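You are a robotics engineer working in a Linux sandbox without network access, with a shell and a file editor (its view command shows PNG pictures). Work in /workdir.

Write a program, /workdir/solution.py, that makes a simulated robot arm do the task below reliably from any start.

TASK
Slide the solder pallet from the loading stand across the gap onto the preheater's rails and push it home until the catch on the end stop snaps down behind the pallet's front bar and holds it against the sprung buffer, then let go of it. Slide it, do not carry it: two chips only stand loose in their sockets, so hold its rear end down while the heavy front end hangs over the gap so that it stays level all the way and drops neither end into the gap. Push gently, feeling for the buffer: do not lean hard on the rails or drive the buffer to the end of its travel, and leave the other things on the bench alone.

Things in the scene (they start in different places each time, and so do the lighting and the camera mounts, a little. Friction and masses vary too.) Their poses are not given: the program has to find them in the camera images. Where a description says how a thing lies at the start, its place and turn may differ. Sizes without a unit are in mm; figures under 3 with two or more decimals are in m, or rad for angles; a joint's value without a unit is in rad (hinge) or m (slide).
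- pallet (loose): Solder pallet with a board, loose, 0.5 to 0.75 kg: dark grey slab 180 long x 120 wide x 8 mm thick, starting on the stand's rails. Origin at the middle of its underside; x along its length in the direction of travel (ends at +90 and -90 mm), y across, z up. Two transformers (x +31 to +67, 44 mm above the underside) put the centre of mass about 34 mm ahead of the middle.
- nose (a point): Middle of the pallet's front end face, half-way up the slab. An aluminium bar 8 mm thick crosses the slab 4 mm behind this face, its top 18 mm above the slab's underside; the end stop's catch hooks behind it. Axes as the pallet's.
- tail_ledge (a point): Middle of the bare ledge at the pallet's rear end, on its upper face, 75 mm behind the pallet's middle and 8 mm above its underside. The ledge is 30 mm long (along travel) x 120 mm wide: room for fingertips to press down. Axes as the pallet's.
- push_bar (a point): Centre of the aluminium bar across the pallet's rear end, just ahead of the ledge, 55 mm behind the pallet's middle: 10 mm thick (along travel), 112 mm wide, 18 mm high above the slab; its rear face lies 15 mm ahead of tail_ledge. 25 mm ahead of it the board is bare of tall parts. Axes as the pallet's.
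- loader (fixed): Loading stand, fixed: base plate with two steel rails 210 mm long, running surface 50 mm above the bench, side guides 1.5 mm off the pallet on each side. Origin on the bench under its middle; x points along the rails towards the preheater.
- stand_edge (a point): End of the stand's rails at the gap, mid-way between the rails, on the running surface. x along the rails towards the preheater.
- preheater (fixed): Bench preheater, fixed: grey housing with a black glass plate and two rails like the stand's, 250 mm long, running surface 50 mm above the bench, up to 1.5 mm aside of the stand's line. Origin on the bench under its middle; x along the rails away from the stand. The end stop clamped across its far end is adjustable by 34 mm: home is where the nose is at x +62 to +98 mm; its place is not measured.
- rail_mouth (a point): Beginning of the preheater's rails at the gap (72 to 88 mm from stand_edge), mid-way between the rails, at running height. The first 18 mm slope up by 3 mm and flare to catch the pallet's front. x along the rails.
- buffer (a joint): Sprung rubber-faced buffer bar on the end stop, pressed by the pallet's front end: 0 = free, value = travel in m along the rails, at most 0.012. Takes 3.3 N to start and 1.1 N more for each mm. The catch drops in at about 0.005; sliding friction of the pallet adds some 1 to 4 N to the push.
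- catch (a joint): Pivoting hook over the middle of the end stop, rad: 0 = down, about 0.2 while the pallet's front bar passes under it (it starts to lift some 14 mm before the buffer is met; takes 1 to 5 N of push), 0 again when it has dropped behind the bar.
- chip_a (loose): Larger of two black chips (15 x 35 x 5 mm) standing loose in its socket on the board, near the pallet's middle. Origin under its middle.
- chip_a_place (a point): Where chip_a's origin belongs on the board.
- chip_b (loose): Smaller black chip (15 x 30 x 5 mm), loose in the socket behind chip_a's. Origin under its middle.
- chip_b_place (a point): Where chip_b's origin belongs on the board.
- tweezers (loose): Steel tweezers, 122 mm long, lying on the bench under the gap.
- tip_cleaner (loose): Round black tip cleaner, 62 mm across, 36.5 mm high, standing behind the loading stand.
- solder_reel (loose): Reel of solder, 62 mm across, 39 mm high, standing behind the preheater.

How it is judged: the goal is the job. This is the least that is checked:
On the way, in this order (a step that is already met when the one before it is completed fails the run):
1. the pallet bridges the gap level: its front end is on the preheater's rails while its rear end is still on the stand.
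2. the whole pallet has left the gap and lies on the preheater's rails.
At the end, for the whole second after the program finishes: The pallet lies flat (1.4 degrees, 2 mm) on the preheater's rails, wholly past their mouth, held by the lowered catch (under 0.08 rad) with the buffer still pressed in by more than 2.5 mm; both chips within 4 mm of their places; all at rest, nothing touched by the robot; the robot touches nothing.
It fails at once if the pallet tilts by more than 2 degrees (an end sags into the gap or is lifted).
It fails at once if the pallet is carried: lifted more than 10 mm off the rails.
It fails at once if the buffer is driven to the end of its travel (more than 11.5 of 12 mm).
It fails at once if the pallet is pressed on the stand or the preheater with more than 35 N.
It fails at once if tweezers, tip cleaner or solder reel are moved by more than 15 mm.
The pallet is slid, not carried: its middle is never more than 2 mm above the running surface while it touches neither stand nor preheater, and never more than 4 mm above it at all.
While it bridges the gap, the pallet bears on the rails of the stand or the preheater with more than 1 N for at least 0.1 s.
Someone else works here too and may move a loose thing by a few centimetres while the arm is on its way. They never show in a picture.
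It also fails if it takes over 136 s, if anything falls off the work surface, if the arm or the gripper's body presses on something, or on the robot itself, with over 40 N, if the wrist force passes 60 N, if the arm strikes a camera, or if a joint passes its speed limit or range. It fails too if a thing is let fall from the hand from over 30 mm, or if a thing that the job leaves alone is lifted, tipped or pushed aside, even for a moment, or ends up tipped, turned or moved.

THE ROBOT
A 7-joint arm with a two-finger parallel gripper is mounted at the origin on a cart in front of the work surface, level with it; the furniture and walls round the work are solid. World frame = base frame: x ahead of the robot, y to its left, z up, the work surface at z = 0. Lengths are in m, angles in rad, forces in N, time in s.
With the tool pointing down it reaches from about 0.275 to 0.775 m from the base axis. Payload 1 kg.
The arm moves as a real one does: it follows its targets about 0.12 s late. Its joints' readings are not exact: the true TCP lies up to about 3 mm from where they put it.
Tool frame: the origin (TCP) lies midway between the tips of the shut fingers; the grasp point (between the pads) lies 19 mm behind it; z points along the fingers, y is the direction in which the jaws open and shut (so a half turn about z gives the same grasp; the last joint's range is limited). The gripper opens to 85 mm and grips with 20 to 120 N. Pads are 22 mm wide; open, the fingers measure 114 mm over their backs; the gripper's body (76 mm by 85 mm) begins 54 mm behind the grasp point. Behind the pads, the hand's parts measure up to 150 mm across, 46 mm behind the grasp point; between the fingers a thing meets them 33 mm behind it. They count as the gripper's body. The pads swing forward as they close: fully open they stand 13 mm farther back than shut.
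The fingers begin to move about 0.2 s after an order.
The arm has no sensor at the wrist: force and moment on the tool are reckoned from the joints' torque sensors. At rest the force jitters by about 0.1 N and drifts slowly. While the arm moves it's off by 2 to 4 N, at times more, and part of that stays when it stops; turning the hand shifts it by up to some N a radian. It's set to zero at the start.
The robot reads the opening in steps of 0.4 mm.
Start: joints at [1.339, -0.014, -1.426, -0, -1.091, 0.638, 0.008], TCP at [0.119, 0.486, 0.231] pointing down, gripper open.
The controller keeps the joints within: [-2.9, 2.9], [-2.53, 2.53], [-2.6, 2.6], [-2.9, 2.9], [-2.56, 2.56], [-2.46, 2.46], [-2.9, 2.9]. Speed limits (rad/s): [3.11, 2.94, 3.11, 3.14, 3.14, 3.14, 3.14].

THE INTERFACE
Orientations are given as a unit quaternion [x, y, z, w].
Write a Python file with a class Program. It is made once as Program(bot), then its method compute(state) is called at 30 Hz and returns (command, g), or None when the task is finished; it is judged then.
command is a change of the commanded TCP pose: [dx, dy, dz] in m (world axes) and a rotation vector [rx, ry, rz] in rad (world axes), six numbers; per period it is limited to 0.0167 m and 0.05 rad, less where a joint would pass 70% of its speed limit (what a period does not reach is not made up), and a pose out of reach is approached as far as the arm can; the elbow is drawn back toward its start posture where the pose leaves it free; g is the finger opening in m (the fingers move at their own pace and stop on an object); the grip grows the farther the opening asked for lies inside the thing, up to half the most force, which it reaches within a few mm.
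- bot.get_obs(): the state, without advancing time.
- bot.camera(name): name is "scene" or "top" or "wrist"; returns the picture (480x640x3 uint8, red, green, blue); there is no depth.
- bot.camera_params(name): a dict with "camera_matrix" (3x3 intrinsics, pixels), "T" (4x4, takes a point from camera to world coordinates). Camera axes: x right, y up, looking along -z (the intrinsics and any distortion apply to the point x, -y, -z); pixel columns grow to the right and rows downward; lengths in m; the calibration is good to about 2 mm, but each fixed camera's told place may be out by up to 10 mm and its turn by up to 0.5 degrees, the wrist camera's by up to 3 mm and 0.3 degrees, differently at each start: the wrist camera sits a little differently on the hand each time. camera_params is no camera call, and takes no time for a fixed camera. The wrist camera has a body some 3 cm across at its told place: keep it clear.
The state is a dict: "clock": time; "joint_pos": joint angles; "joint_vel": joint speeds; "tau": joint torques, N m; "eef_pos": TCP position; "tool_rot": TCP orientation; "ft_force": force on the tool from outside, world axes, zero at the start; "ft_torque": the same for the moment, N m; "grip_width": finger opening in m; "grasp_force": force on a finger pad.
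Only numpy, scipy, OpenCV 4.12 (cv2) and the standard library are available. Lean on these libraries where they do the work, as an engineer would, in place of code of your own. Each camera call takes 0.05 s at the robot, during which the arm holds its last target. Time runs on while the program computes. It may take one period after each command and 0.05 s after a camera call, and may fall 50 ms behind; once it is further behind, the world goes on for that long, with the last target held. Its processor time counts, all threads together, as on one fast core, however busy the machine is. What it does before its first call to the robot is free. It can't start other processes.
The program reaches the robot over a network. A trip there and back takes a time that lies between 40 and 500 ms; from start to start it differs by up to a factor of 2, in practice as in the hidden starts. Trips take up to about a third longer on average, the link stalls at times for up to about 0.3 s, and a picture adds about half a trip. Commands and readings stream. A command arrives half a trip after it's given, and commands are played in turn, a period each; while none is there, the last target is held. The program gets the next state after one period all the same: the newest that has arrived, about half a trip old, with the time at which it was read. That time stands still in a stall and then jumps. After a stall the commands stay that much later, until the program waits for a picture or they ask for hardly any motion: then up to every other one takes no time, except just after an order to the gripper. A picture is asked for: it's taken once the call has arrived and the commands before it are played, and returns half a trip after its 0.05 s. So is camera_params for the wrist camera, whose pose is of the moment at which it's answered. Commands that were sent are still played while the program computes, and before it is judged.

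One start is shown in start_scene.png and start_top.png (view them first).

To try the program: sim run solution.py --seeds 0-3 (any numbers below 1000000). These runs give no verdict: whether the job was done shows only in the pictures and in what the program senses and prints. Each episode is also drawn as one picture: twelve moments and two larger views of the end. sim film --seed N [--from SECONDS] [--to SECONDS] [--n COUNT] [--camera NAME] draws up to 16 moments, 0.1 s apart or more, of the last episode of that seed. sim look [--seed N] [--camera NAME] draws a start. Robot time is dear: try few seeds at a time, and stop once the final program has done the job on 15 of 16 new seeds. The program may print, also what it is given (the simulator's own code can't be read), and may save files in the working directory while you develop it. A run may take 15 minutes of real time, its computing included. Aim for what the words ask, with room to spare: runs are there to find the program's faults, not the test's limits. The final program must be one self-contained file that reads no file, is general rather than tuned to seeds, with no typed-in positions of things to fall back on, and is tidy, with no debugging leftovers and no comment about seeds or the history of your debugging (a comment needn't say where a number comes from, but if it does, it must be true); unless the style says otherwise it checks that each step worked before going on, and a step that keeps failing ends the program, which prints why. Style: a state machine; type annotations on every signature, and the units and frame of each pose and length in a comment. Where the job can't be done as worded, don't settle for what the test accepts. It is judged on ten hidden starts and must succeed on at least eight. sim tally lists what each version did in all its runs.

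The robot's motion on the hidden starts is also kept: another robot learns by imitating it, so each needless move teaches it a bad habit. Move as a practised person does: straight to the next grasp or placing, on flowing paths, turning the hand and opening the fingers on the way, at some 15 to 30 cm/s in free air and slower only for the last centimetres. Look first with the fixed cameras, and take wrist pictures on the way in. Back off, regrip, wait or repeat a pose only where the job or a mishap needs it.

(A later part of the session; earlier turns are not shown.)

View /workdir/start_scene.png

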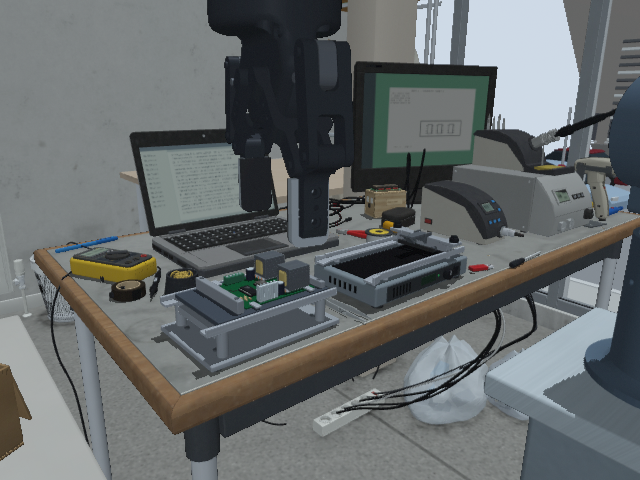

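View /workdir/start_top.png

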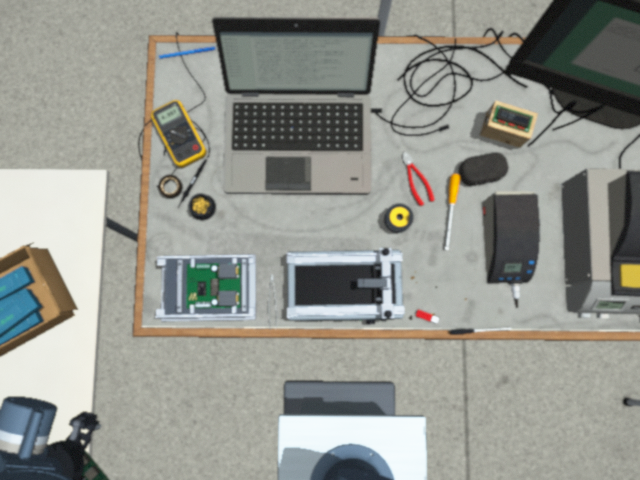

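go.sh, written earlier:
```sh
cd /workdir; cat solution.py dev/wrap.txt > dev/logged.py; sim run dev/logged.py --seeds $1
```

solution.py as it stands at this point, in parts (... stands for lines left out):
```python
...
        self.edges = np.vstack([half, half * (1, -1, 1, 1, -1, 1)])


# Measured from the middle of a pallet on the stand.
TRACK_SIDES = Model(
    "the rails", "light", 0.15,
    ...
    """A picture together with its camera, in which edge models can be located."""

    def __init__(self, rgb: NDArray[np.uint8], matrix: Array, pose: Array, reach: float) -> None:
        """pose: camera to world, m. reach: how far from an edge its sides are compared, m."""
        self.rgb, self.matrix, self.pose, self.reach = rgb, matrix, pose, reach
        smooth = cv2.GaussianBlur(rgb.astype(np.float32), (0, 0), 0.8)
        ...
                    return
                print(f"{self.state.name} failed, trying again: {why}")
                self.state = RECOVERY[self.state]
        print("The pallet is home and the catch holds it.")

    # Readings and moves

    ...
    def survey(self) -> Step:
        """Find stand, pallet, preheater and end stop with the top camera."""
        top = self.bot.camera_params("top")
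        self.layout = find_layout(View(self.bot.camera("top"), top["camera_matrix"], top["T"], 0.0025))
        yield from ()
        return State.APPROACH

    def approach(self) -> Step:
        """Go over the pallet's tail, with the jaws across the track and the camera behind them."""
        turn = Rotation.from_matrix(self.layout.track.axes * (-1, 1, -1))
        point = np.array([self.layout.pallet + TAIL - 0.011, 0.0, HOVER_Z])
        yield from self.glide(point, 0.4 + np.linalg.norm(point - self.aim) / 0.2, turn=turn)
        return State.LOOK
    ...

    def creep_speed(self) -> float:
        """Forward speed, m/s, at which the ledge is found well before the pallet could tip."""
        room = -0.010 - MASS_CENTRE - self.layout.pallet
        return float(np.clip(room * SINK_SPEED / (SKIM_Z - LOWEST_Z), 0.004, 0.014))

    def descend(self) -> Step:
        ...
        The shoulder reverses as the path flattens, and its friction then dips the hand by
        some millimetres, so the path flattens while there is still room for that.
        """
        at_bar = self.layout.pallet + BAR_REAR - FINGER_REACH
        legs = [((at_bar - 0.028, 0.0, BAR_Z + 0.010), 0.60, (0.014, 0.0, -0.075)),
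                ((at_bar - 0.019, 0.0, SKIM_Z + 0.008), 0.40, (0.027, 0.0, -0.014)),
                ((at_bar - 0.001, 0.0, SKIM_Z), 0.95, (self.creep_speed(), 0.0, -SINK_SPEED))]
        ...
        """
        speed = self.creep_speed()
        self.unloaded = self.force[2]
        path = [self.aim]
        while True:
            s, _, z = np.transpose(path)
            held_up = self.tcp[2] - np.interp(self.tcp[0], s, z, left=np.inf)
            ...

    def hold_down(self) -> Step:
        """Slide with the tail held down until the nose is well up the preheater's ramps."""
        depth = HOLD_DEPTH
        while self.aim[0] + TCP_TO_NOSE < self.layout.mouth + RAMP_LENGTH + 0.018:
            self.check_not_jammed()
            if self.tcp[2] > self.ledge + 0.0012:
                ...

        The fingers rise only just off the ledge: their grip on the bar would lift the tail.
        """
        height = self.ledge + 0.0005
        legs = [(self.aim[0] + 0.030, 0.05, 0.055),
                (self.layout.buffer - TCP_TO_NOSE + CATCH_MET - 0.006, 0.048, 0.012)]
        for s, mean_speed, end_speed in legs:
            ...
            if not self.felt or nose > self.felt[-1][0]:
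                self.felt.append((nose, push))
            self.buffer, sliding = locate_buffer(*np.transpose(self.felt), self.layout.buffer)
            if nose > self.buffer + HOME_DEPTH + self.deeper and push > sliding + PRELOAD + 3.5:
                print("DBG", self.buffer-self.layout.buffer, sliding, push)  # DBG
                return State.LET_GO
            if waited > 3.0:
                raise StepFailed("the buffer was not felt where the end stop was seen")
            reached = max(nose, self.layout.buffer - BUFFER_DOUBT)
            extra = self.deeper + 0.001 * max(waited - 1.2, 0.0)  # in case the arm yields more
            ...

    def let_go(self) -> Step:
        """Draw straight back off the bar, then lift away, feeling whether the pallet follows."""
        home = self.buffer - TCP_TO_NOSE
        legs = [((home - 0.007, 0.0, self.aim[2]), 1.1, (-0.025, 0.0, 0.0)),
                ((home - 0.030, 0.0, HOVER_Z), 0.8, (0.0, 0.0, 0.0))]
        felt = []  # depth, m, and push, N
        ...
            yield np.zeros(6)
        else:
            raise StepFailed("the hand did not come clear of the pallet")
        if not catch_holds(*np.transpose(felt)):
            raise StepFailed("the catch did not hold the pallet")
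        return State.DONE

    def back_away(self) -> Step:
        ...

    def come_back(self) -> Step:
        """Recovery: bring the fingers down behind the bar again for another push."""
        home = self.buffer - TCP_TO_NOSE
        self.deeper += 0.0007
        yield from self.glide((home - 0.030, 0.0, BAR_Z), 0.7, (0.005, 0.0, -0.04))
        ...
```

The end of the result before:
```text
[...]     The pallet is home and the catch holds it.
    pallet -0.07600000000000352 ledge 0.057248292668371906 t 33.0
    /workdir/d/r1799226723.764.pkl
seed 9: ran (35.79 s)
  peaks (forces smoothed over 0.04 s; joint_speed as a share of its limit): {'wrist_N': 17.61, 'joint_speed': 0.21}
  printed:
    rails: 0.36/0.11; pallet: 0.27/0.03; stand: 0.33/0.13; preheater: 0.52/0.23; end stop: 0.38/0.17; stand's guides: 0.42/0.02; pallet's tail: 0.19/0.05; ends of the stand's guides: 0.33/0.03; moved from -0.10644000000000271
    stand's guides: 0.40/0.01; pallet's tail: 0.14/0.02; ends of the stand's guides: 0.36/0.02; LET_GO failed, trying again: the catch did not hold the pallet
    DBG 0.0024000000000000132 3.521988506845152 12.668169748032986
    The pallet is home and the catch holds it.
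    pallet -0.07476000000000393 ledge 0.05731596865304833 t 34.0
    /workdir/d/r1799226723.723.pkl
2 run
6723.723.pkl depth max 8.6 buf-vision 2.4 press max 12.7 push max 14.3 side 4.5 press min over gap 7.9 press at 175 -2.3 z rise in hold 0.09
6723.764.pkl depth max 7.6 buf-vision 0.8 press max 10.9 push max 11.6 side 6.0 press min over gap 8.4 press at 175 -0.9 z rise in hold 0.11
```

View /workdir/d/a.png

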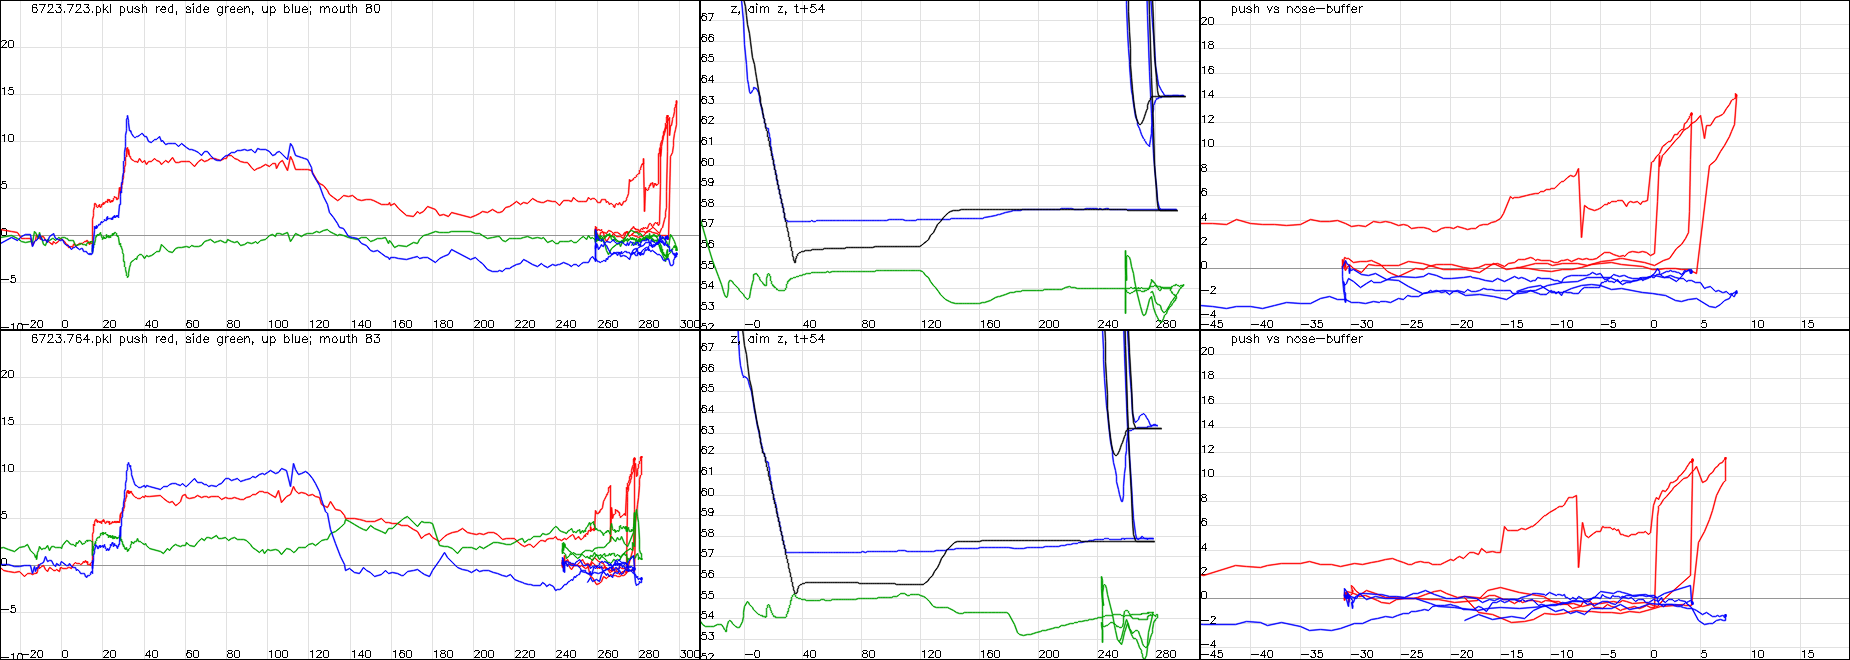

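```bash
cd /workdir; sed -i '/# DBG/d' solution.py; cat > dev/edit8.py <<'E'
s=open('solution.py').read()
def rep(a,b):
    global s
    assert s.count(a)==1,(a,s.count(a)); s=s.replace(a,b)
rep('''            if nose > self.buffer + HOME_DEPTH + self.deeper and push > sliding + PRELOAD + 3.5:
''','''            deep = nose > self.buffer + HOME_DEPTH + self.deeper
            # The force reading drifts: after a wait, leave it to LET_GO to check the catch.
            if deep and (push > sliding + 2 * PRELOAD or waited > 1.0):
''')
rep('raise StepFailed("the buffer was not felt where the end stop was seen")','raise StepFailed("the buffer does not give way")')
rep('''        print("The pallet is home and the catch holds it.")
''','')
rep('''        if not catch_holds(*np.transpose(felt)):
            raise StepFailed("the catch did not hold the pallet")
''','''        depth, push = np.transpose(felt)
        if not catch_holds(depth, push):
            raise StepFailed("the catch did not hold the pallet")
        print(f"The catch holds the pallet (fingertips on the ledge at {1000 * self.ledge:.1f} mm, "
              f"buffer pressed {1000 * depth.max():.1f} mm with {push.max():.0f} N).")
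''')
rep('''        """pose: camera to world, m. reach: how far from an edge its sides are compared, m."""''','''        """matrix: intrinsics, pixels. pose: camera to world, m. reach: how far to either side
        of an edge the picture is compared, m."""''')
rep('''        self.layout = find_layout(View(self.bot.camera("top"), top["camera_matrix"], top["T"], 0.0025))
''','''        rgb = self.bot.camera("top")
        self.layout = find_layout(View(rgb, top["camera_matrix"], top["T"], 0.0025))
''')
rep('''        legs = [((at_bar - 0.028''','''        # Each leg: end point (track frame, m), duration (s), end velocity (m/s).
        legs = [((at_bar - 0.028''')
rep('''        legs = [(self.aim[0] + 0.030''','''        # Each leg: the TCP's s at its end (m), mean speed and end speed (m/s).
        legs = [(self.aim[0] + 0.030''')
rep('''        home = self.buffer - TCP_TO_NOSE
        legs =''','''        home = self.buffer - TCP_TO_NOSE  # the TCP's s with the nose at the free buffer, m
        # Each leg: end point (track frame, m), duration (s), end velocity (m/s).
        legs =''')
rep('''        home = self.buffer - TCP_TO_NOSE
        self.deeper''','''        home = self.buffer - TCP_TO_NOSE  # the TCP's s with the nose at the free buffer, m
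        self.deeper''')
rep("        at_bar = self.layout.pallet + BAR_REAR - FINGER_REACH\n","        at_bar = self.layout.pallet + BAR_REAR - FINGER_REACH  # the TCP's s when touching it, m\n")
rep("TAIL - 0.011, 0.0, HOVER_Z])","TAIL - 0.011, 0.0, HOVER_Z])  # track frame, m")
rep("        path = [self.aim]\n","        path = [self.aim]  # targets so far, track frame, m\n")
rep("        depth = HOLD_DEPTH\n","        depth = HOLD_DEPTH  # of the target below the ledge, m\n")
rep("height = self.ledge + 0.0005\n","height = self.ledge + 0.0005  # of the TCP, m\n")
rep("room = -0.010 - MASS_CENTRE - self.layout.pallet\n","room = -0.010 - MASS_CENTRE - self.layout.pallet  # safe travel with no hold on it, m\n")
rep("# Measured from the middle of a pallet on the stand.","# Edge models, in track axes, m. Measured from the middle of a pallet on the stand.")
open('solution.py','w').write(s)
E
python3 dev/edit8.py; cat solution.py; awk 'length>105' solution.py
```

```bash
cd /workdir; mv d/r*.pkl d/old; sh dev/go.sh 100-103 | grep -v drawn; sh dev/go.sh 104-107 | grep -v drawn; python3 dev/plot.py 8 240
```

View /workdir/d/a.png

```text
"""Slide the solder pallet from its stand over the gap and latch it on the preheater.

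The shut fingertips stand on the pallet's rear ledge, against its push bar. They hold the
tail down while the nose overhangs, ease off while the pallet bridges the gap, and push on
until the buffer is felt.

Units: m, rad, N, s. Frames:
  world  the robot's base frame, z up from the bench.
  track  origin on the bench under a point of the rails' centre line; s along the rails
         towards the preheater, t to the left of them, z up.
"""
from __future__ import annotations

from dataclasses import dataclass
from enum import Enum, auto
from typing import Any, Generator, Iterator

import cv2
import numpy as np
from numpy.typing import ArrayLike, NDArray
from scipy.interpolate import BPoly
from scipy.optimize import minimize
from scipy.spatial.transform import Rotation

Array = NDArray[np.float64]

# Heights above the bench, m.
PLATE_Z = 0.008
RAIL_Z = 0.050
LEDGE_Z = 0.058
BOARD_Z = 0.061
BAR_Z = 0.076
GLASS_Z = 0.044
KNOB_Z = 0.085

# Places along the pallet, m from its middle.
TAIL = -0.090
BAR_REAR = -0.060
BAR_FRONT = -0.050
BOARD_MIDDLE = 0.014
MASS_CENTRE = 0.034
NOSE = 0.090

# Lengths along the track, m.
STAND_LENGTH = 0.210
RAMP_LENGTH = 0.018
MOUTH_TO_GLASS = 0.018
BUFFER_TO_KNOBS = 0.0235

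# The hand.
PERIOD = 1 / 30  # s
START_SAG = np.array([0.0001, 0.0003, 0.0006])  # first target minus first TCP reading, world, m
FINGER_REACH = 0.011  # TCP to the side of the pads that pushes, m
TCP_TO_NOSE = FINGER_REACH + NOSE - BAR_REAR  # while pushing, m
STIFFNESS = 7000.0  # of the arm pressing down, N/m
HOVER_Z = 0.120  # TCP height for the wrist picture, m
SKIM_Z = LEDGE_Z + 0.004  # TCP height that clears the ledge whatever the arm's error, m
LOWEST_Z = LEDGE_Z - 0.0065  # target height by which the ledge must have been felt, m
SINK_SPEED = 0.002  # m/s
HOLD_FORCE = 10.0  # on the ledge, N
HOLD_DEPTH = HOLD_FORCE / STIFFNESS  # of the target below the TCP reading, m
MOST_DEPTH = 0.002  # leash on that depth, m
JAM_FORCE = 25.0  # along the track, N

# Buffer and catch. Depths are the nose's travel past the face of the free buffer, m.
PRELOAD = 3.3  # N
SPRING_RATE = 1100.0  # N/m
CATCH_MET, CATCH_CREST, CATCH_DROPS = -0.0153, -0.0073, 0.0048
HOME_DEPTH = 0.0062  # least depth to be read before letting go
AIM_DEPTH = 0.0093  # depth of the target; the arm yields by some 2 mm under the push
BUFFER_DOUBT = 0.012  # how far the buffer may be from where the cameras put it, m


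class StepFailed(Exception):
    """A step did not have the effect that it should have."""


# ----------------------------------------------------------------------------- vision


@dataclass(frozen=True)
class Track:
    """A frame on the rails' centre line."""

    origin: Array  # world x, y, m
    yaw: float  # direction of travel about world z, rad

    @property
    def axes(self) -> Array:
        """Columns: the track's s, t and z axes in the world."""
        cos, sin = np.cos(self.yaw), np.sin(self.yaw)
        return np.array([[cos, -sin, 0.0], [sin, cos, 0.0], [0.0, 0.0, 1.0]])

    def to_world(self, points: ArrayLike) -> Array:
        """Track points (..., 3) to world points, m."""
        return np.asarray(points) @ self.axes.T + np.append(self.origin, 0.0)

    def from_world(self, points: ArrayLike) -> Array:
        """World points (..., 3) to track points, m."""
        return (np.asarray(points) - np.append(self.origin, 0.0)) @ self.axes

    def moved(self, s: float = 0.0, t: float = 0.0, turn: float = 0.0) -> Track:
        """This frame shifted along its own axes (m) and then turned (rad)."""
        return Track(self.to_world([s, t, 0.0])[:2], self.yaw + turn)


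def edge(start: tuple[float, float], end: tuple[float, float], z: float,
         bright: tuple[float, float]) -> Array:
    """Samples of a straight edge. Rows: s, t, z (m, the part's frame), way to the bright side."""
    count = max(4, int(np.hypot(*np.subtract(end, start)) / 0.003))
    return np.hstack([np.linspace((*start, z), (*end, z), count), np.tile((*bright, 0.0), (count, 1))])


def dark_disc(t: float, z: float, radius: float) -> Array:
    """Samples, as in edge(), of the rim of a dark disc at s = 0."""
    angles = np.linspace(0.0, 2 * np.pi, 16, endpoint=False)
    outward = np.stack([np.cos(angles), np.sin(angles), np.zeros_like(angles)], axis=1)
    return np.hstack([(0.0, t, z) + radius * outward, outward])


class Model:
    """Edges of a part that is symmetric about the centre line, and how they show."""

    def __init__(self, name: str, channel: str, least: float, *left: Array) -> None:
        """channel: see View. least: contrast that counts as found. left: one half's edges."""
        self.name, self.channel, self.least = name, channel, least
        half = np.vstack(left)
        self.edges = np.vstack([half, half * (1, -1, 1, 1, -1, 1)])


# Edge models, in track axes, m. Measured from the middle of a pallet on the stand.
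TRACK_SIDES = Model(
    "the rails", "light", 0.15,
    edge((-0.085, 0.061), (0.075, 0.061), LEDGE_Z, (0, 1)),
    edge((0.230, 0.044), (0.340, 0.044), GLASS_Z, (0, 1)))
PALLET = Model(
    "the pallet", "light", 0.12,
    edge((TAIL, 0.002), (TAIL, 0.058), LEDGE_Z, (-1, 0)),
    edge((BAR_REAR, 0.002), (BAR_REAR, 0.054), BAR_Z, (1, 0)),
    edge((BAR_FRONT, 0.002), (BAR_FRONT, 0.054), BAR_Z, (-1, 0)))
PALLET_TAIL = Model(
    "the pallet's tail", "slab", 0.08, edge((TAIL, 0.024), (TAIL, 0.057), RAIL_Z, (1, 0)))
# Measured from the stand's edge at the gap.
STAND_ENDS = Model(
    "the stand", "tint", 0.1,
    edge((-STAND_LENGTH, 0.002), (-STAND_LENGTH, 0.042), PLATE_Z, (1, 0)),
    edge((-STAND_LENGTH, 0.050), (-STAND_LENGTH, 0.063), RAIL_Z, (1, 0)),
    edge((0.0, 0.002), (0.0, 0.042), PLATE_Z, (-1, 0)),
    edge((0.0, 0.050), (0.0, 0.063), RAIL_Z, (-1, 0)))
STAND_SIDES = Model(
    "the stand's guides", "tint", 0.1,
    edge((-0.195, 0.0655), (-0.165, 0.0655), LEDGE_Z, (0, -1)))
STAND_REAR = Model(
    "the stand's base plate", "tint", 0.1,
    edge((-STAND_LENGTH, 0.002), (-STAND_LENGTH, 0.060), PLATE_Z, (1, 0)))
GUIDE_ENDS = Model(
    "the ends of the stand's guides", "tint", 0.08,
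    edge((-STAND_LENGTH, 0.0625), (-STAND_LENGTH, 0.0645), RAIL_Z, (1, 0)))
# Measured from the near edge of the preheater's glass.
GLASS_EDGE = Model(
    "the preheater", "light", 0.15, edge((0.0, 0.002), (0.0, 0.038), GLASS_Z, (-1, 0)))
# Measured from midway between the end stop's two knobs.
KNOBS = Model("the end stop", "light", 0.2, dark_disc(0.066, KNOB_Z, 0.0075))


class View:
    """A picture together with its camera, in which edge models can be located."""

    def __init__(self, rgb: NDArray[np.uint8], matrix: Array, pose: Array, reach: float) -> None:
        """matrix: intrinsics, pixels. pose: camera to world, m. reach: how far to either side
        of an edge the picture is compared, m."""
        self.rgb, self.matrix, self.pose, self.reach = rgb, matrix, pose, reach
        smooth = cv2.GaussianBlur(rgb.astype(np.float32), (0, 0), 0.8)
        red, green, blue = cv2.split(np.log(smooth + 3.0))
        # In light and shadow alike, metal is bluer than the bench and the slab is bluer still.
        tint = 5 * (blue - (red + green) / 2)
        # What is yellower than the bench, such as its wooden rim, counts as bench.
        tint = np.maximum(tint, np.float32(np.percentile(tint[::4, ::4], 30)))
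        self.channels = {"light": np.log(smooth[..., 1] + 15.0), "tint": tint}

    def project(self, points: Array) -> Array:
        """World points (..., 3), m, to pixels."""
        local = (points - self.pose[:3, 3]) @ self.pose[:3, :3] * (1, -1, -1)
        return (local / local[..., 2:]) @ self.matrix[:2].T

    def on_plane(self, pixels: Array, z: float) -> Array:
        """Pixels (n, 2) to the world points, m, that they show at height z."""
        rays = np.c_[pixels, np.ones(len(pixels))] @ np.linalg.inv(self.matrix).T
        rays = rays * (1, -1, -1) @ self.pose[:3, :3].T
        return self.pose[:3, 3] + rays * (z - self.pose[2, 3]) / rays[:, 2:]

    def sample(self, channel: str, points: Array) -> Array:
        """The channel's values at world points (m, n, 3), m."""
        return cv2.remap(self.channels[channel], self.project(points).astype(np.float32), None,
                         cv2.INTER_LINEAR, borderMode=cv2.BORDER_REPLICATE)

    def contrast(self, model: Model, frames: list[Track]) -> Array:
        """Mean step across the edges of the model's weaker half, for each frame it is put in."""
        points, step = model.edges[:, :3], self.reach * model.edges[:, 3:]
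        sides = np.vstack([points + step, points - step])
        values = self.sample(model.channel, np.array([frame.to_world(sides) for frame in frames]))
        bright, dark = np.split(values, 2, axis=1)
        return np.tanh(bright - dark).reshape(len(frames), 2, -1).mean(axis=2).min(axis=1)

    def best(self, model: Model, frames: list[Track]) -> int:
        """Index of the frame in which the model fits best."""
        scores = self.contrast(model, frames)
        if scores.max() < model.least:
            raise StepFailed(f"cannot see {model.name} (contrast {scores.max():.2f})")
        return int(scores.argmax())

    def find_along(self, model: Model, track: Track, first: float, last: float) -> float:
        """The s, m, between first and last at which the model fits best."""
        places = np.arange(first, last, self.reach / 5)
        return float(places[self.best(model, [track.moved(s) for s in places])])

    def find_across(self, model: Model, track: Track, most: float) -> float:
        """The t, m, no larger than most, at which the model fits best."""
        places = np.arange(-most, most, self.reach / 5)
        return float(places[self.best(model, [track.moved(t=t) for t in places])])

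    def align(self, model: Model, guesses: list[Track]) -> Track:
        """The best guess, shifted sideways and turned onto the model's edges."""
        guess = guesses[self.best(model, guesses)]
        fit = minimize(lambda x: -self.contrast(model, [guess.moved(0.0, *x)])[0], np.zeros(2),
                       method="Nelder-Mead",
                       options={"initial_simplex": [[0, 0], [0.001, 0], [0, 0.008]],
                                "xatol": 1e-4, "fatol": 1e-3})
        return guess.moved(0.0, *fit.x)


@dataclass(frozen=True)
class Layout:
    """Where things are. The track's origin is under the stand's edge; the rest is s, m."""

    track: Track
    pallet: float  # the pallet's middle
    mouth: float  # beginning of the preheater's rails
    buffer: float  # face of the free buffer


def board_frames(view: View) -> list[Track]:
    """A frame at the middle of each green patch of the board's size, s along its length."""
    red, green, blue = cv2.split(view.rgb.astype(np.float32))
    mask = ((green > 1.3 * red + 5) & (green > 1.12 * blue)).astype(np.uint8)
    mask = cv2.morphologyEx(mask, cv2.MORPH_CLOSE, np.ones((5, 5), np.uint8))
    frames = []
    for contour in cv2.findContours(mask, cv2.RETR_EXTERNAL, cv2.CHAIN_APPROX_SIMPLE)[0]:
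        outline = view.on_plane(contour[:, 0].astype(float), BOARD_Z)[:, :2]
        middle, sides, degrees = cv2.minAreaRect(outline.astype(np.float32))
        if 0.075 < min(sides) and max(sides) < 0.135:
            frames.append(Track(np.array(middle), np.radians(degrees + 90 * (sides[0] < sides[1]))))
    return frames


def find_layout(view: View) -> Layout:
    """Find the track and the things on it in the top camera's picture."""
    guesses = [board.moved(turn=way + turn).moved(-BOARD_MIDDLE, t)
               for board in board_frames(view) for way in (0.0, np.pi)
               for turn in np.arange(-0.12, 0.121, 0.008) for t in np.arange(-0.006, 0.0061, 0.002)]
    if not guesses:
        raise StepFailed("the pallet's board is not in the top picture")
    track = view.align(TRACK_SIDES, guesses)
    pallet = view.find_along(PALLET, track, -0.025, 0.025)
    stand = view.find_along(STAND_ENDS, track, pallet + 0.075, pallet + 0.135)
    track = track.moved(stand)
    mouth = view.find_along(GLASS_EDGE, track, 0.080, 0.115) - MOUTH_TO_GLASS
    knobs = view.find_along(KNOBS, track, mouth + 0.195, mouth + 0.255)
    return Layout(track, pallet - stand, mouth, knobs - BUFFER_TO_KNOBS)


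def refine(view: View, seen: Layout) -> Layout:
    """Correct the layout with a wrist picture of the pallet's tail, which may have been moved."""
    centred = seen.track.moved(t=view.find_across(STAND_SIDES, seen.track, 0.030))
    guide_tops = STAND_SIDES.edges[:, :3] + 0.002 * STAND_SIDES.edges[:, 3:]
    metal = np.median(view.sample("tint", centred.to_world(guide_tops[None])))
    view.channels["slab"] = np.maximum(view.channels["tint"] - metal, 0.0)
    pallet = view.find_along(PALLET_TAIL, centred, seen.pallet - 0.060, seen.pallet + 0.060)
    try:
        stand = view.find_along(GUIDE_ENDS, centred, -0.030, 0.030)
    except StepFailed:  # seen from one side, a guide's end merges with the base plate below it
        stand = view.find_along(STAND_REAR, centred, -0.030, 0.030)
    return Layout(centred.moved(stand), pallet - stand, seen.mouth, seen.buffer)


# ----------------------------------------------------------------------------- touch


def locate_buffer(nose: Array, push: Array, expected: float) -> tuple[float, float]:
    """Fit the force pattern of catch and buffer to the push (N) felt at each nose place (s, m).

    Returns the s of the free buffer's face, m, and the push that plain sliding takes, N.
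    """
    places = expected + np.arange(-BUFFER_DOUBT, BUFFER_DOUBT, 0.0002)
    depth = nose - places[:, None]
    lifting = np.interp(depth, (CATCH_MET, CATCH_CREST), (0.55, 1.0), left=0.0, right=0.35)
    terms = np.stack([np.ones_like(depth), lifting * (depth < CATCH_DROPS), depth > 0,
                      SPRING_RATE * np.maximum(depth, 0.0)], axis=-1)
    # Sliding, catch and preload (N) and the spring's scale are held near their usual values.
    usual, firmness = np.array([2.5, 4.5, PRELOAD, 1.0]), np.array([0.01, 8.0, 50.0, 200.0])
    rest = push - terms @ usual
    normal = np.einsum("pni,pnj->pij", terms, terms) + np.diag(firmness)
    pull = np.einsum("pni,pn->pi", terms, rest)
    change = np.linalg.solve(normal, pull[..., None])[..., 0]
    misfit = (rest**2).sum(axis=1) - (change * pull).sum(axis=1) + ((places - expected) / 0.004)**2
    best = int(misfit.argmin())
    return float(places[best]), float(usual[0] + change[best, 0])


def catch_holds(depth: Array, push: Array) -> bool:
    """Whether the pallet stayed behind as the hand drew back through these depths (m).

    A caught pallet pushes the fingers (N) until it meets the hook and not at all from there on;
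    one that is not caught follows them until the buffer is free.
    """
    extra = push - np.median(push[np.argsort(np.abs(depth + 0.001))[:5]])
    short_of_hook = extra[(depth > CATCH_DROPS - 0.003) & (depth < CATCH_DROPS - 0.0016)]
    past_hook = extra[depth > CATCH_DROPS + 0.0005]
    return bool(past_hook.size and past_hook.min() > 2.0 and np.all(short_of_hook < 1.2))


# ----------------------------------------------------------------------------- the job


class State(Enum):
    """The steps of the job; each is run by the Program method of the same name."""

    SURVEY = auto()
    APPROACH = auto()
    LOOK = auto()
    DESCEND = auto()
    FEEL_LEDGE = auto()
    HOLD_DOWN = auto()
    SLIDE_ON = auto()
    PUSH_HOME = auto()
    LET_GO = auto()
    BACK_AWAY = auto()
    COME_BACK = auto()
    DONE = auto()


# Where to go on after a failed step. Any other failure ends the job with the hand where it
# is, since it may be all that keeps the pallet out of the gap.
RECOVERY = {State.SURVEY: State.SURVEY, State.LOOK: State.BACK_AWAY,
            State.DESCEND: State.BACK_AWAY, State.FEEL_LEDGE: State.BACK_AWAY,
            State.LET_GO: State.COME_BACK}
MOST_TRIES = 3

Step = Generator[Array, None, State]  # yields a command each period, returns the next state


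def hand_pose(obs: dict[str, Any]) -> Array:
    """Tool to world, 4x4, m."""
    pose = np.eye(4)
    pose[:3, :3] = Rotation.from_quat(obs["tool_rot"]).as_matrix()
    pose[:3, 3] = obs["eef_pos"]
    return pose


class Program:
    """State machine. Readings lag the commands by some 0.7 s, so wherever the hand feels its
    way the target is kept on a short leash from the last TCP reading."""

    layout: Layout

    def __init__(self, bot: Any) -> None:
        self.bot = bot
        self.obs = bot.get_obs()
        self.target = self.obs["eef_pos"] + START_SAG  # commanded TCP, world, m
        self.turn = Rotation.from_quat(self.obs["tool_rot"])  # commanded tool to world
        self.velocity = np.zeros(3)  # of the target, track frame, m/s
        wrist = bot.camera_params("wrist")
        self.wrist_matrix = wrist["camera_matrix"]
        self.mount = np.linalg.inv(hand_pose(self.obs)) @ wrist["T"]  # camera to tool, m
        self.unloaded = 0.0  # upward force reading with nothing touched, N
        self.ledge = LEDGE_Z  # TCP height read with the fingertips on the ledge, m
        self.felt: list[tuple[float, float]] = []  # the nose's s, m, and the push there, N
        self.buffer = 0.0  # s of the free buffer's face as felt, m
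        self.deeper = 0.0  # how much farther than at first a repeated push goes, m
        self.state = State.SURVEY
        self.commands = self.run()

    def compute(self, state: dict[str, Any]) -> tuple[Array, float] | None:
        """This period's command, with the fingers shut; None when the job is over."""
        self.obs = state
        command = next(self.commands, None)
        return None if command is None else (command, 0.0)

    def run(self) -> Iterator[Array]:
        """Go from state to state until the job is done or a step keeps failing."""
        failures = dict.fromkeys(State, 0)
        while self.state is not State.DONE:
            try:
                self.state = yield from getattr(self, self.state.name.lower())()
            except StepFailed as why:
                failures[self.state] += 1
                if self.state not in RECOVERY or failures[self.state] == MOST_TRIES:
                    print(f"Giving up in {self.state.name}: {why}")
                    return
                print(f"{self.state.name} failed, trying again: {why}")
                self.state = RECOVERY[self.state]

    # Readings and moves

    @property
    def aim(self) -> Array:
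        """Commanded TCP, track frame, m."""
        return self.layout.track.from_world(self.target)

    @property
    def tcp(self) -> Array:
        """TCP as last read, track frame, m."""
        return self.layout.track.from_world(self.obs["eef_pos"])

    @property
    def force(self) -> Array:
        """Force on the tool, track axes, N."""
        return self.obs["ft_force"] @ self.layout.track.axes

    @property
    def press(self) -> float:
        """How hard the fingers press down, N."""
        return self.force[2] - self.unloaded

    def go(self, point: Array, turn: Rotation) -> Array:
        """The command that moves the target to point (track frame, m) and turn (tool to world)."""
        target = self.layout.track.to_world(point)
        command = np.r_[target - self.target, (turn * self.turn.inv()).as_rotvec()]
        self.target, self.turn = target, turn
        self.velocity = command[:3] @ self.layout.track.axes / PERIOD
        return command

    def glide(self, point: ArrayLike, duration: float, end_velocity: ArrayLike = (0.0, 0.0, 0.0),
              turn: Rotation | None = None) -> Iterator[Array]:
        """Least-jerk move from the present motion to point (track frame, m) and end_velocity (m/s)."""
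        times = PERIOD * np.arange(1, round(duration / PERIOD) + 1)
        ends = np.array([[self.aim, self.velocity, np.zeros(3)], [point, end_velocity, np.zeros(3)]])
        path = BPoly.from_derivatives([0.0, times[-1]], ends)
        first = self.turn
        swing = np.zeros(3) if turn is None else (turn * first.inv()).as_rotvec()
        for place, share in zip(path(times), times / times[-1]):
            yield self.go(place, Rotation.from_rotvec(swing * share**2 * (3 - 2 * share)) * first)

    def drive(self, speed: float, rise: float = 0.0) -> Array:
        """The command that eases to speed along the track and rises at the given rate, m/s."""
        speed = np.clip(speed, self.velocity[0] - 0.1 * PERIOD, self.velocity[0] + 0.05 * PERIOD)
        return self.go(self.aim + PERIOD * np.array([speed, 0.0, rise]), self.turn)

    def check_not_jammed(self) -> None:
        """Fail if the push is harder than the job can need."""
        if -self.force[0] > JAM_FORCE:
            raise StepFailed(f"the pallet is jammed ({-self.force[0]:.0f} N)")

    # States

    def survey(self) -> Step:
        """Find stand, pallet, preheater and end stop with the top camera."""
        top = self.bot.camera_params("top")
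        rgb = self.bot.camera("top")
        self.layout = find_layout(View(rgb, top["camera_matrix"], top["T"], 0.0025))
        yield from ()
        return State.APPROACH

    def approach(self) -> Step:
        """Go over the pallet's tail, with the jaws across the track and the camera behind them."""
        turn = Rotation.from_matrix(self.layout.track.axes * (-1, 1, -1))
        point = np.array([self.layout.pallet + TAIL - 0.011, 0.0, HOVER_Z])  # track frame, m
        yield from self.glide(point, 0.4 + np.linalg.norm(point - self.aim) / 0.2, turn=turn)
        return State.LOOK

    def look(self) -> Step:
        """Find the tail and the stand again, closely, with the wrist camera."""
        rgb = self.bot.camera("wrist")
        self.obs = self.bot.get_obs()
        self.layout = refine(View(rgb, self.wrist_matrix, hand_pose(self.obs) @ self.mount, 0.0016),
                             self.layout)
        self.unloaded = self.force[2]
        yield from ()
        return State.DESCEND

    def creep_speed(self) -> float:
        """Forward speed, m/s, at which the ledge is found well before the pallet could tip."""
        room = -0.010 - MASS_CENTRE - self.layout.pallet  # safe travel with no hold on it, m
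        return float(np.clip(room * SINK_SPEED / (SKIM_Z - LOWEST_Z), 0.004, 0.014))

    def descend(self) -> Step:
        """Swoop in to just above the ledge, behind the bar.

        The shoulder reverses as the path flattens, and its friction then dips the hand by
        some millimetres, so the path flattens while there is still room for that.
        """
        at_bar = self.layout.pallet + BAR_REAR - FINGER_REACH  # the TCP's s when touching it, m
        # Each leg: end point (track frame, m), duration (s), end velocity (m/s).
        legs = [((at_bar - 0.028, 0.0, BAR_Z + 0.010), 0.60, (0.014, 0.0, -0.075)),
                ((at_bar - 0.019, 0.0, SKIM_Z + 0.008), 0.40, (0.027, 0.0, -0.014)),
                ((at_bar - 0.001, 0.0, SKIM_Z), 0.95, (self.creep_speed(), 0.0, -SINK_SPEED))]
        for leg in legs:
            for command in self.glide(*leg):
                yield command
                if self.press > 2 * HOLD_FORCE:
                    raise StepFailed("the fingers came down on something")
        return State.FEEL_LEDGE

    def feel_ledge(self) -> Step:
        """Creep forward and sink until the fingertips stand on the ledge.

        Rubbing down the bar holds the hand up too, by several N, so only a firm press counts.
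        """
        speed = self.creep_speed()
        self.unloaded = self.force[2]
        path = [self.aim]  # targets so far, track frame, m
        while True:
            s, _, z = np.transpose(path)
            held_up = self.tcp[2] - np.interp(self.tcp[0], s, z, left=np.inf)
            if self.press > 0.9 * HOLD_FORCE or (self.press > 0.5 * HOLD_FORCE and held_up > HOLD_DEPTH):
                self.ledge = self.tcp[2]
                return State.HOLD_DOWN
            if self.aim[2] < LOWEST_Z or self.aim[0] + TCP_TO_NOSE > NOSE - MASS_CENTRE - 0.004:
                raise StepFailed("the ledge was not felt")
            yield self.drive(speed, -SINK_SPEED if self.aim[2] > self.tcp[2] - MOST_DEPTH else 0.0)
            path.append(self.aim)

    def hold_down(self) -> Step:
        """Slide with the tail held down until the nose is well up the preheater's ramps."""
        depth = HOLD_DEPTH  # of the target below the ledge, m
        while self.aim[0] + TCP_TO_NOSE < self.layout.mouth + RAMP_LENGTH + 0.018:
            self.check_not_jammed()
            if self.tcp[2] > self.ledge + 0.0012:
                raise StepFailed("the pallet's tail is rising")
            self.ledge = min(self.ledge, self.tcp[2])
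            depth += (HOLD_FORCE - self.press) / STIFFNESS * PERIOD / 2.0
            depth = np.clip(depth, HOLD_DEPTH / 2, MOST_DEPTH)
            rise = np.clip((self.ledge - depth - self.aim[2]) / 0.15, -0.005, 0.005)
            yield self.drive(0.045, rise)
        self.ledge = self.tcp[2]
        return State.SLIDE_ON

    def slide_on(self) -> Step:
        """Ease off before the tail leaves the stand, then slide up to the catch.

        The fingers rise only just off the ledge: their grip on the bar would lift the tail.
        """
        height = self.ledge + 0.0005  # of the TCP, m
        # Each leg: the TCP's s at its end (m), mean speed and end speed (m/s).
        legs = [(self.aim[0] + 0.030, 0.05, 0.055),
                (self.layout.buffer - TCP_TO_NOSE + CATCH_MET - 0.006, 0.048, 0.012)]
        for s, mean_speed, end_speed in legs:
            for command in self.glide((s, 0.0, height), (s - self.aim[0]) / mean_speed,
                                      (end_speed, 0.0, 0.0)):
                self.check_not_jammed()
                yield command
        return State.PUSH_HOME

    def push_home(self) -> Step:
        """Push under the catch and into the buffer, whose place is told by the force it takes."""
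        waited = 0.0  # with the target at its limit, s
        while True:
            self.check_not_jammed()
            nose, push = self.tcp[0] + TCP_TO_NOSE, -self.force[0]
            if not self.felt or nose > self.felt[-1][0]:
                self.felt.append((nose, push))
            self.buffer, sliding = locate_buffer(*np.transpose(self.felt), self.layout.buffer)
            deep = nose > self.buffer + HOME_DEPTH + self.deeper
            # The force reading drifts: after a wait, leave it to LET_GO to check the catch.
            if deep and (push > sliding + 2 * PRELOAD or waited > 1.0):
                return State.LET_GO
            if waited > 3.0:
                raise StepFailed("the buffer does not give way")
            reached = max(nose, self.layout.buffer - BUFFER_DOUBT)
            extra = self.deeper + 0.001 * max(waited - 1.2, 0.0)  # in case the arm yields more
            limit = min(self.buffer + extra, reached) + AIM_DEPTH
            room = max(limit - self.aim[0] - TCP_TO_NOSE, 0.0)
            waited += PERIOD * (room < 0.0003)
            yield self.drive(min(0.012, np.sqrt(0.06 * room), room / (2 * PERIOD)))

    def let_go(self) -> Step:
        """Draw straight back off the bar, then lift away, feeling whether the pallet follows."""
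        home = self.buffer - TCP_TO_NOSE  # the TCP's s with the nose at the free buffer, m
        # Each leg: end point (track frame, m), duration (s), end velocity (m/s).
        legs = [((home - 0.007, 0.0, self.aim[2]), 1.1, (-0.025, 0.0, 0.0)),
                ((home - 0.030, 0.0, HOVER_Z), 0.8, (0.0, 0.0, 0.0))]
        felt = []  # depth, m, and push, N
        for leg in legs:
            for command in self.glide(*leg):
                felt.append((self.tcp[0] - home, -self.force[0]))
                yield command
        for _ in range(round(2.0 / PERIOD)):
            felt.append((self.tcp[0] - home, -self.force[0]))
            if felt[-1][0] < -0.002:
                break
            yield np.zeros(6)
        else:
            raise StepFailed("the hand did not come clear of the pallet")
        depth, push = np.transpose(felt)
        if not catch_holds(depth, push):
            raise StepFailed("the catch did not hold the pallet")
        print(f"The catch holds the pallet (fingertips on the ledge at {1000 * self.ledge:.1f} mm, "
              f"buffer pressed {1000 * depth.max():.1f} mm with {push.max():.0f} N).")
        return State.DONE

    def back_away(self) -> Step:
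        """Recovery: leave the pallet on the stand and rise for a wider wrist picture."""
        self.velocity = np.zeros(3)
        yield from self.glide(self.aim + (-0.015, 0.0, 0.002), 0.6, (0.0, 0.0, 0.03))
        yield from self.glide(self.aim * (1, 1, 0) + (0.0, 0.0, HOVER_Z + 0.030), 0.9)
        return State.LOOK

    def come_back(self) -> Step:
        """Recovery: bring the fingers down behind the bar again for another push."""
        home = self.buffer - TCP_TO_NOSE  # the TCP's s with the nose at the free buffer, m
        self.deeper += 0.0007
        yield from self.glide((home - 0.030, 0.0, BAR_Z), 0.7, (0.005, 0.0, -0.04))
        yield from self.glide((home - 0.012, 0.0, self.ledge + 0.006), 1.2, (0.010, 0.0, 0.0))
        return State.PUSH_HOME
```

```text
seed 100: ran (22.1 s, 0.06 s of it while the program computed)
  peaks (forces smoothed over 0.04 s; joint_speed as a share of its limit): {'wrist_N': 18.61, 'joint_speed': 0.22}
  printed:
    The catch holds the pallet (fingertips on the ledge at 57.3 mm, buffer pressed 8.3 mm with 13 N).
    pallet -0.09878000000000192 ledge 0.057331490324261256 t 20.2333
    /workdir/d/r1799226797.166.pkl
seed 101: ran (22.52 s, 0.05 s of it while the program computed)
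  peaks (forces smoothed over 0.04 s; joint_speed as a share of its limit): {'wrist_N': 15.85, 'joint_speed': 0.2}
  printed:
    The catch holds the pallet (fingertips on the ledge at 57.3 mm, buffer pressed 8.2 mm with 13 N).
    pallet -0.09850000000000243 ledge 0.057324859017154256 t 20.6833
    /workdir/d/r1799226796.877.pkl
seed 102: ran (22.3 s, 0.06 s of it while the program computed)
  peaks (forces smoothed over 0.04 s; joint_speed as a share of its limit): {'wrist_N': 15.04, 'joint_speed': 0.21}
  printed:
    The catch holds the pallet (fingertips on the ledge at 57.4 mm, buffer pressed 7.6 mm with 15 N).
    pallet -0.09510000000000271 ledge 0.05735766262138606 t 20.5333
    /workdir/d/r1799226793.393.pkl
seed 103: ran (22.73 s, 0.06 s of it while the program computed)
  peaks (forces smoothed over 0.04 s; joint_speed as a share of its limit): {'wrist_N': 14.81, 'joint_speed': 0.22}
  printed:
    The catch holds the pallet (fingertips on the ledge at 57.4 mm, buffer pressed 7.6 mm with 15 N).
    pallet -0.13300000000000228 ledge 0.05735026698715942 t 20.8583
    /workdir/d/r1799226798.782.pkl
4 run
seed 104: ran (22.09 s, 0.05 s of it while the program computed)
  peaks (forces smoothed over 0.04 s; joint_speed as a share of its limit): {'wrist_N': 15.83, 'joint_speed': 0.21}
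  printed:
    The catch holds the pallet (fingertips on the ledge at 57.3 mm, buffer pressed 8.2 mm with 14 N).
    pallet -0.0996800000000026 ledge 0.05733255177535951 t 20.2417
    /workdir/d/r1799226843.439.pkl
seed 105: ran (21.9 s, 0.05 s of it while the program computed)
  peaks (forces smoothed over 0.04 s; joint_speed as a share of its limit): {'wrist_N': 14.58, 'joint_speed': 0.21}
  printed:
    The catch holds the pallet (fingertips on the ledge at 57.3 mm, buffer pressed 7.9 mm with 14 N).
    pallet -0.10554000000000305 ledge 0.057303469831306436 t 20.1417
    /workdir/d/r1799226843.763.pkl
seed 106: ran (21.77 s)
  peaks (forces smoothed over 0.04 s; joint_speed as a share of its limit): {'wrist_N': 14.38, 'joint_speed': 0.22}
  printed:
    The catch holds the pallet (fingertips on the ledge at 57.3 mm, buffer pressed 7.7 mm with 13 N).
    pallet -0.0998200000000022 ledge 0.057293487442135055 t 19.9333
    /workdir/d/r1799226843.254.pkl
seed 107: ran (22.32 s, 0.05 s of it while the program computed)
  peaks (forces smoothed over 0.04 s; joint_speed as a share of its limit): {'wrist_N': 14.96, 'joint_speed': 0.22}
  printed:
    The catch holds the pallet (fingertips on the ledge at 57.3 mm, buffer pressed 8.1 mm with 16 N).
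    pallet -0.10886000000000201 ledge 0.05733583375548855 t 20.475
    /workdir/d/r1799226844.181.pkl
4 run
6793.393.pkl depth max 7.6 buf-vision -1.0 press max 13.4 push max 14.8 side 2.4 press min over gap 9.3 press at 175 -1.3 z rise in hold 0.10
6796.877.pkl depth max 8.2 buf-vision 0.6 press max 13.4 push max 12.7 side 3.4 press min over gap 9.4 press at 175 -2.1 z rise in hold 0.07
6797.166.pkl depth max 8.3 buf-vision -2.4 press max 15.5 push max 12.9 side 4.8 press min over gap 10.5 press at 175 -1.0 z rise in hold 0.04
6798.782.pkl depth max 7.6 buf-vision 0.6 press max 12.6 push max 14.7 side 3.2 press min over gap 9.2 press at 175 -2.2 z rise in hold 0.05
6843.254.pkl depth max 7.7 buf-vision 1.6 press max 13.2 push max 12.7 side 3.1 press min over gap 9.9 press at 175 0.2 z rise in hold 0.06
6843.439.pkl depth max 8.2 buf-vision 2.6 press max 13.5 push max 14.4 side 3.8 press min over gap 8.8 press at 175 -1.1 z rise in hold 0.05
6843.763.pkl depth max 7.9 buf-vision 3.6 press max 13.0 push max 13.9 side 4.7 press min over gap 9.2 press at 175 -1.1 z rise in hold 0.05
6844.181.pkl depth max 8.1 buf-vision 4.2 press max 12.6 push max 15.8 side 3.9 press min over gap 10.6 press at 175 -1.0 z rise in hold 0.07
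```

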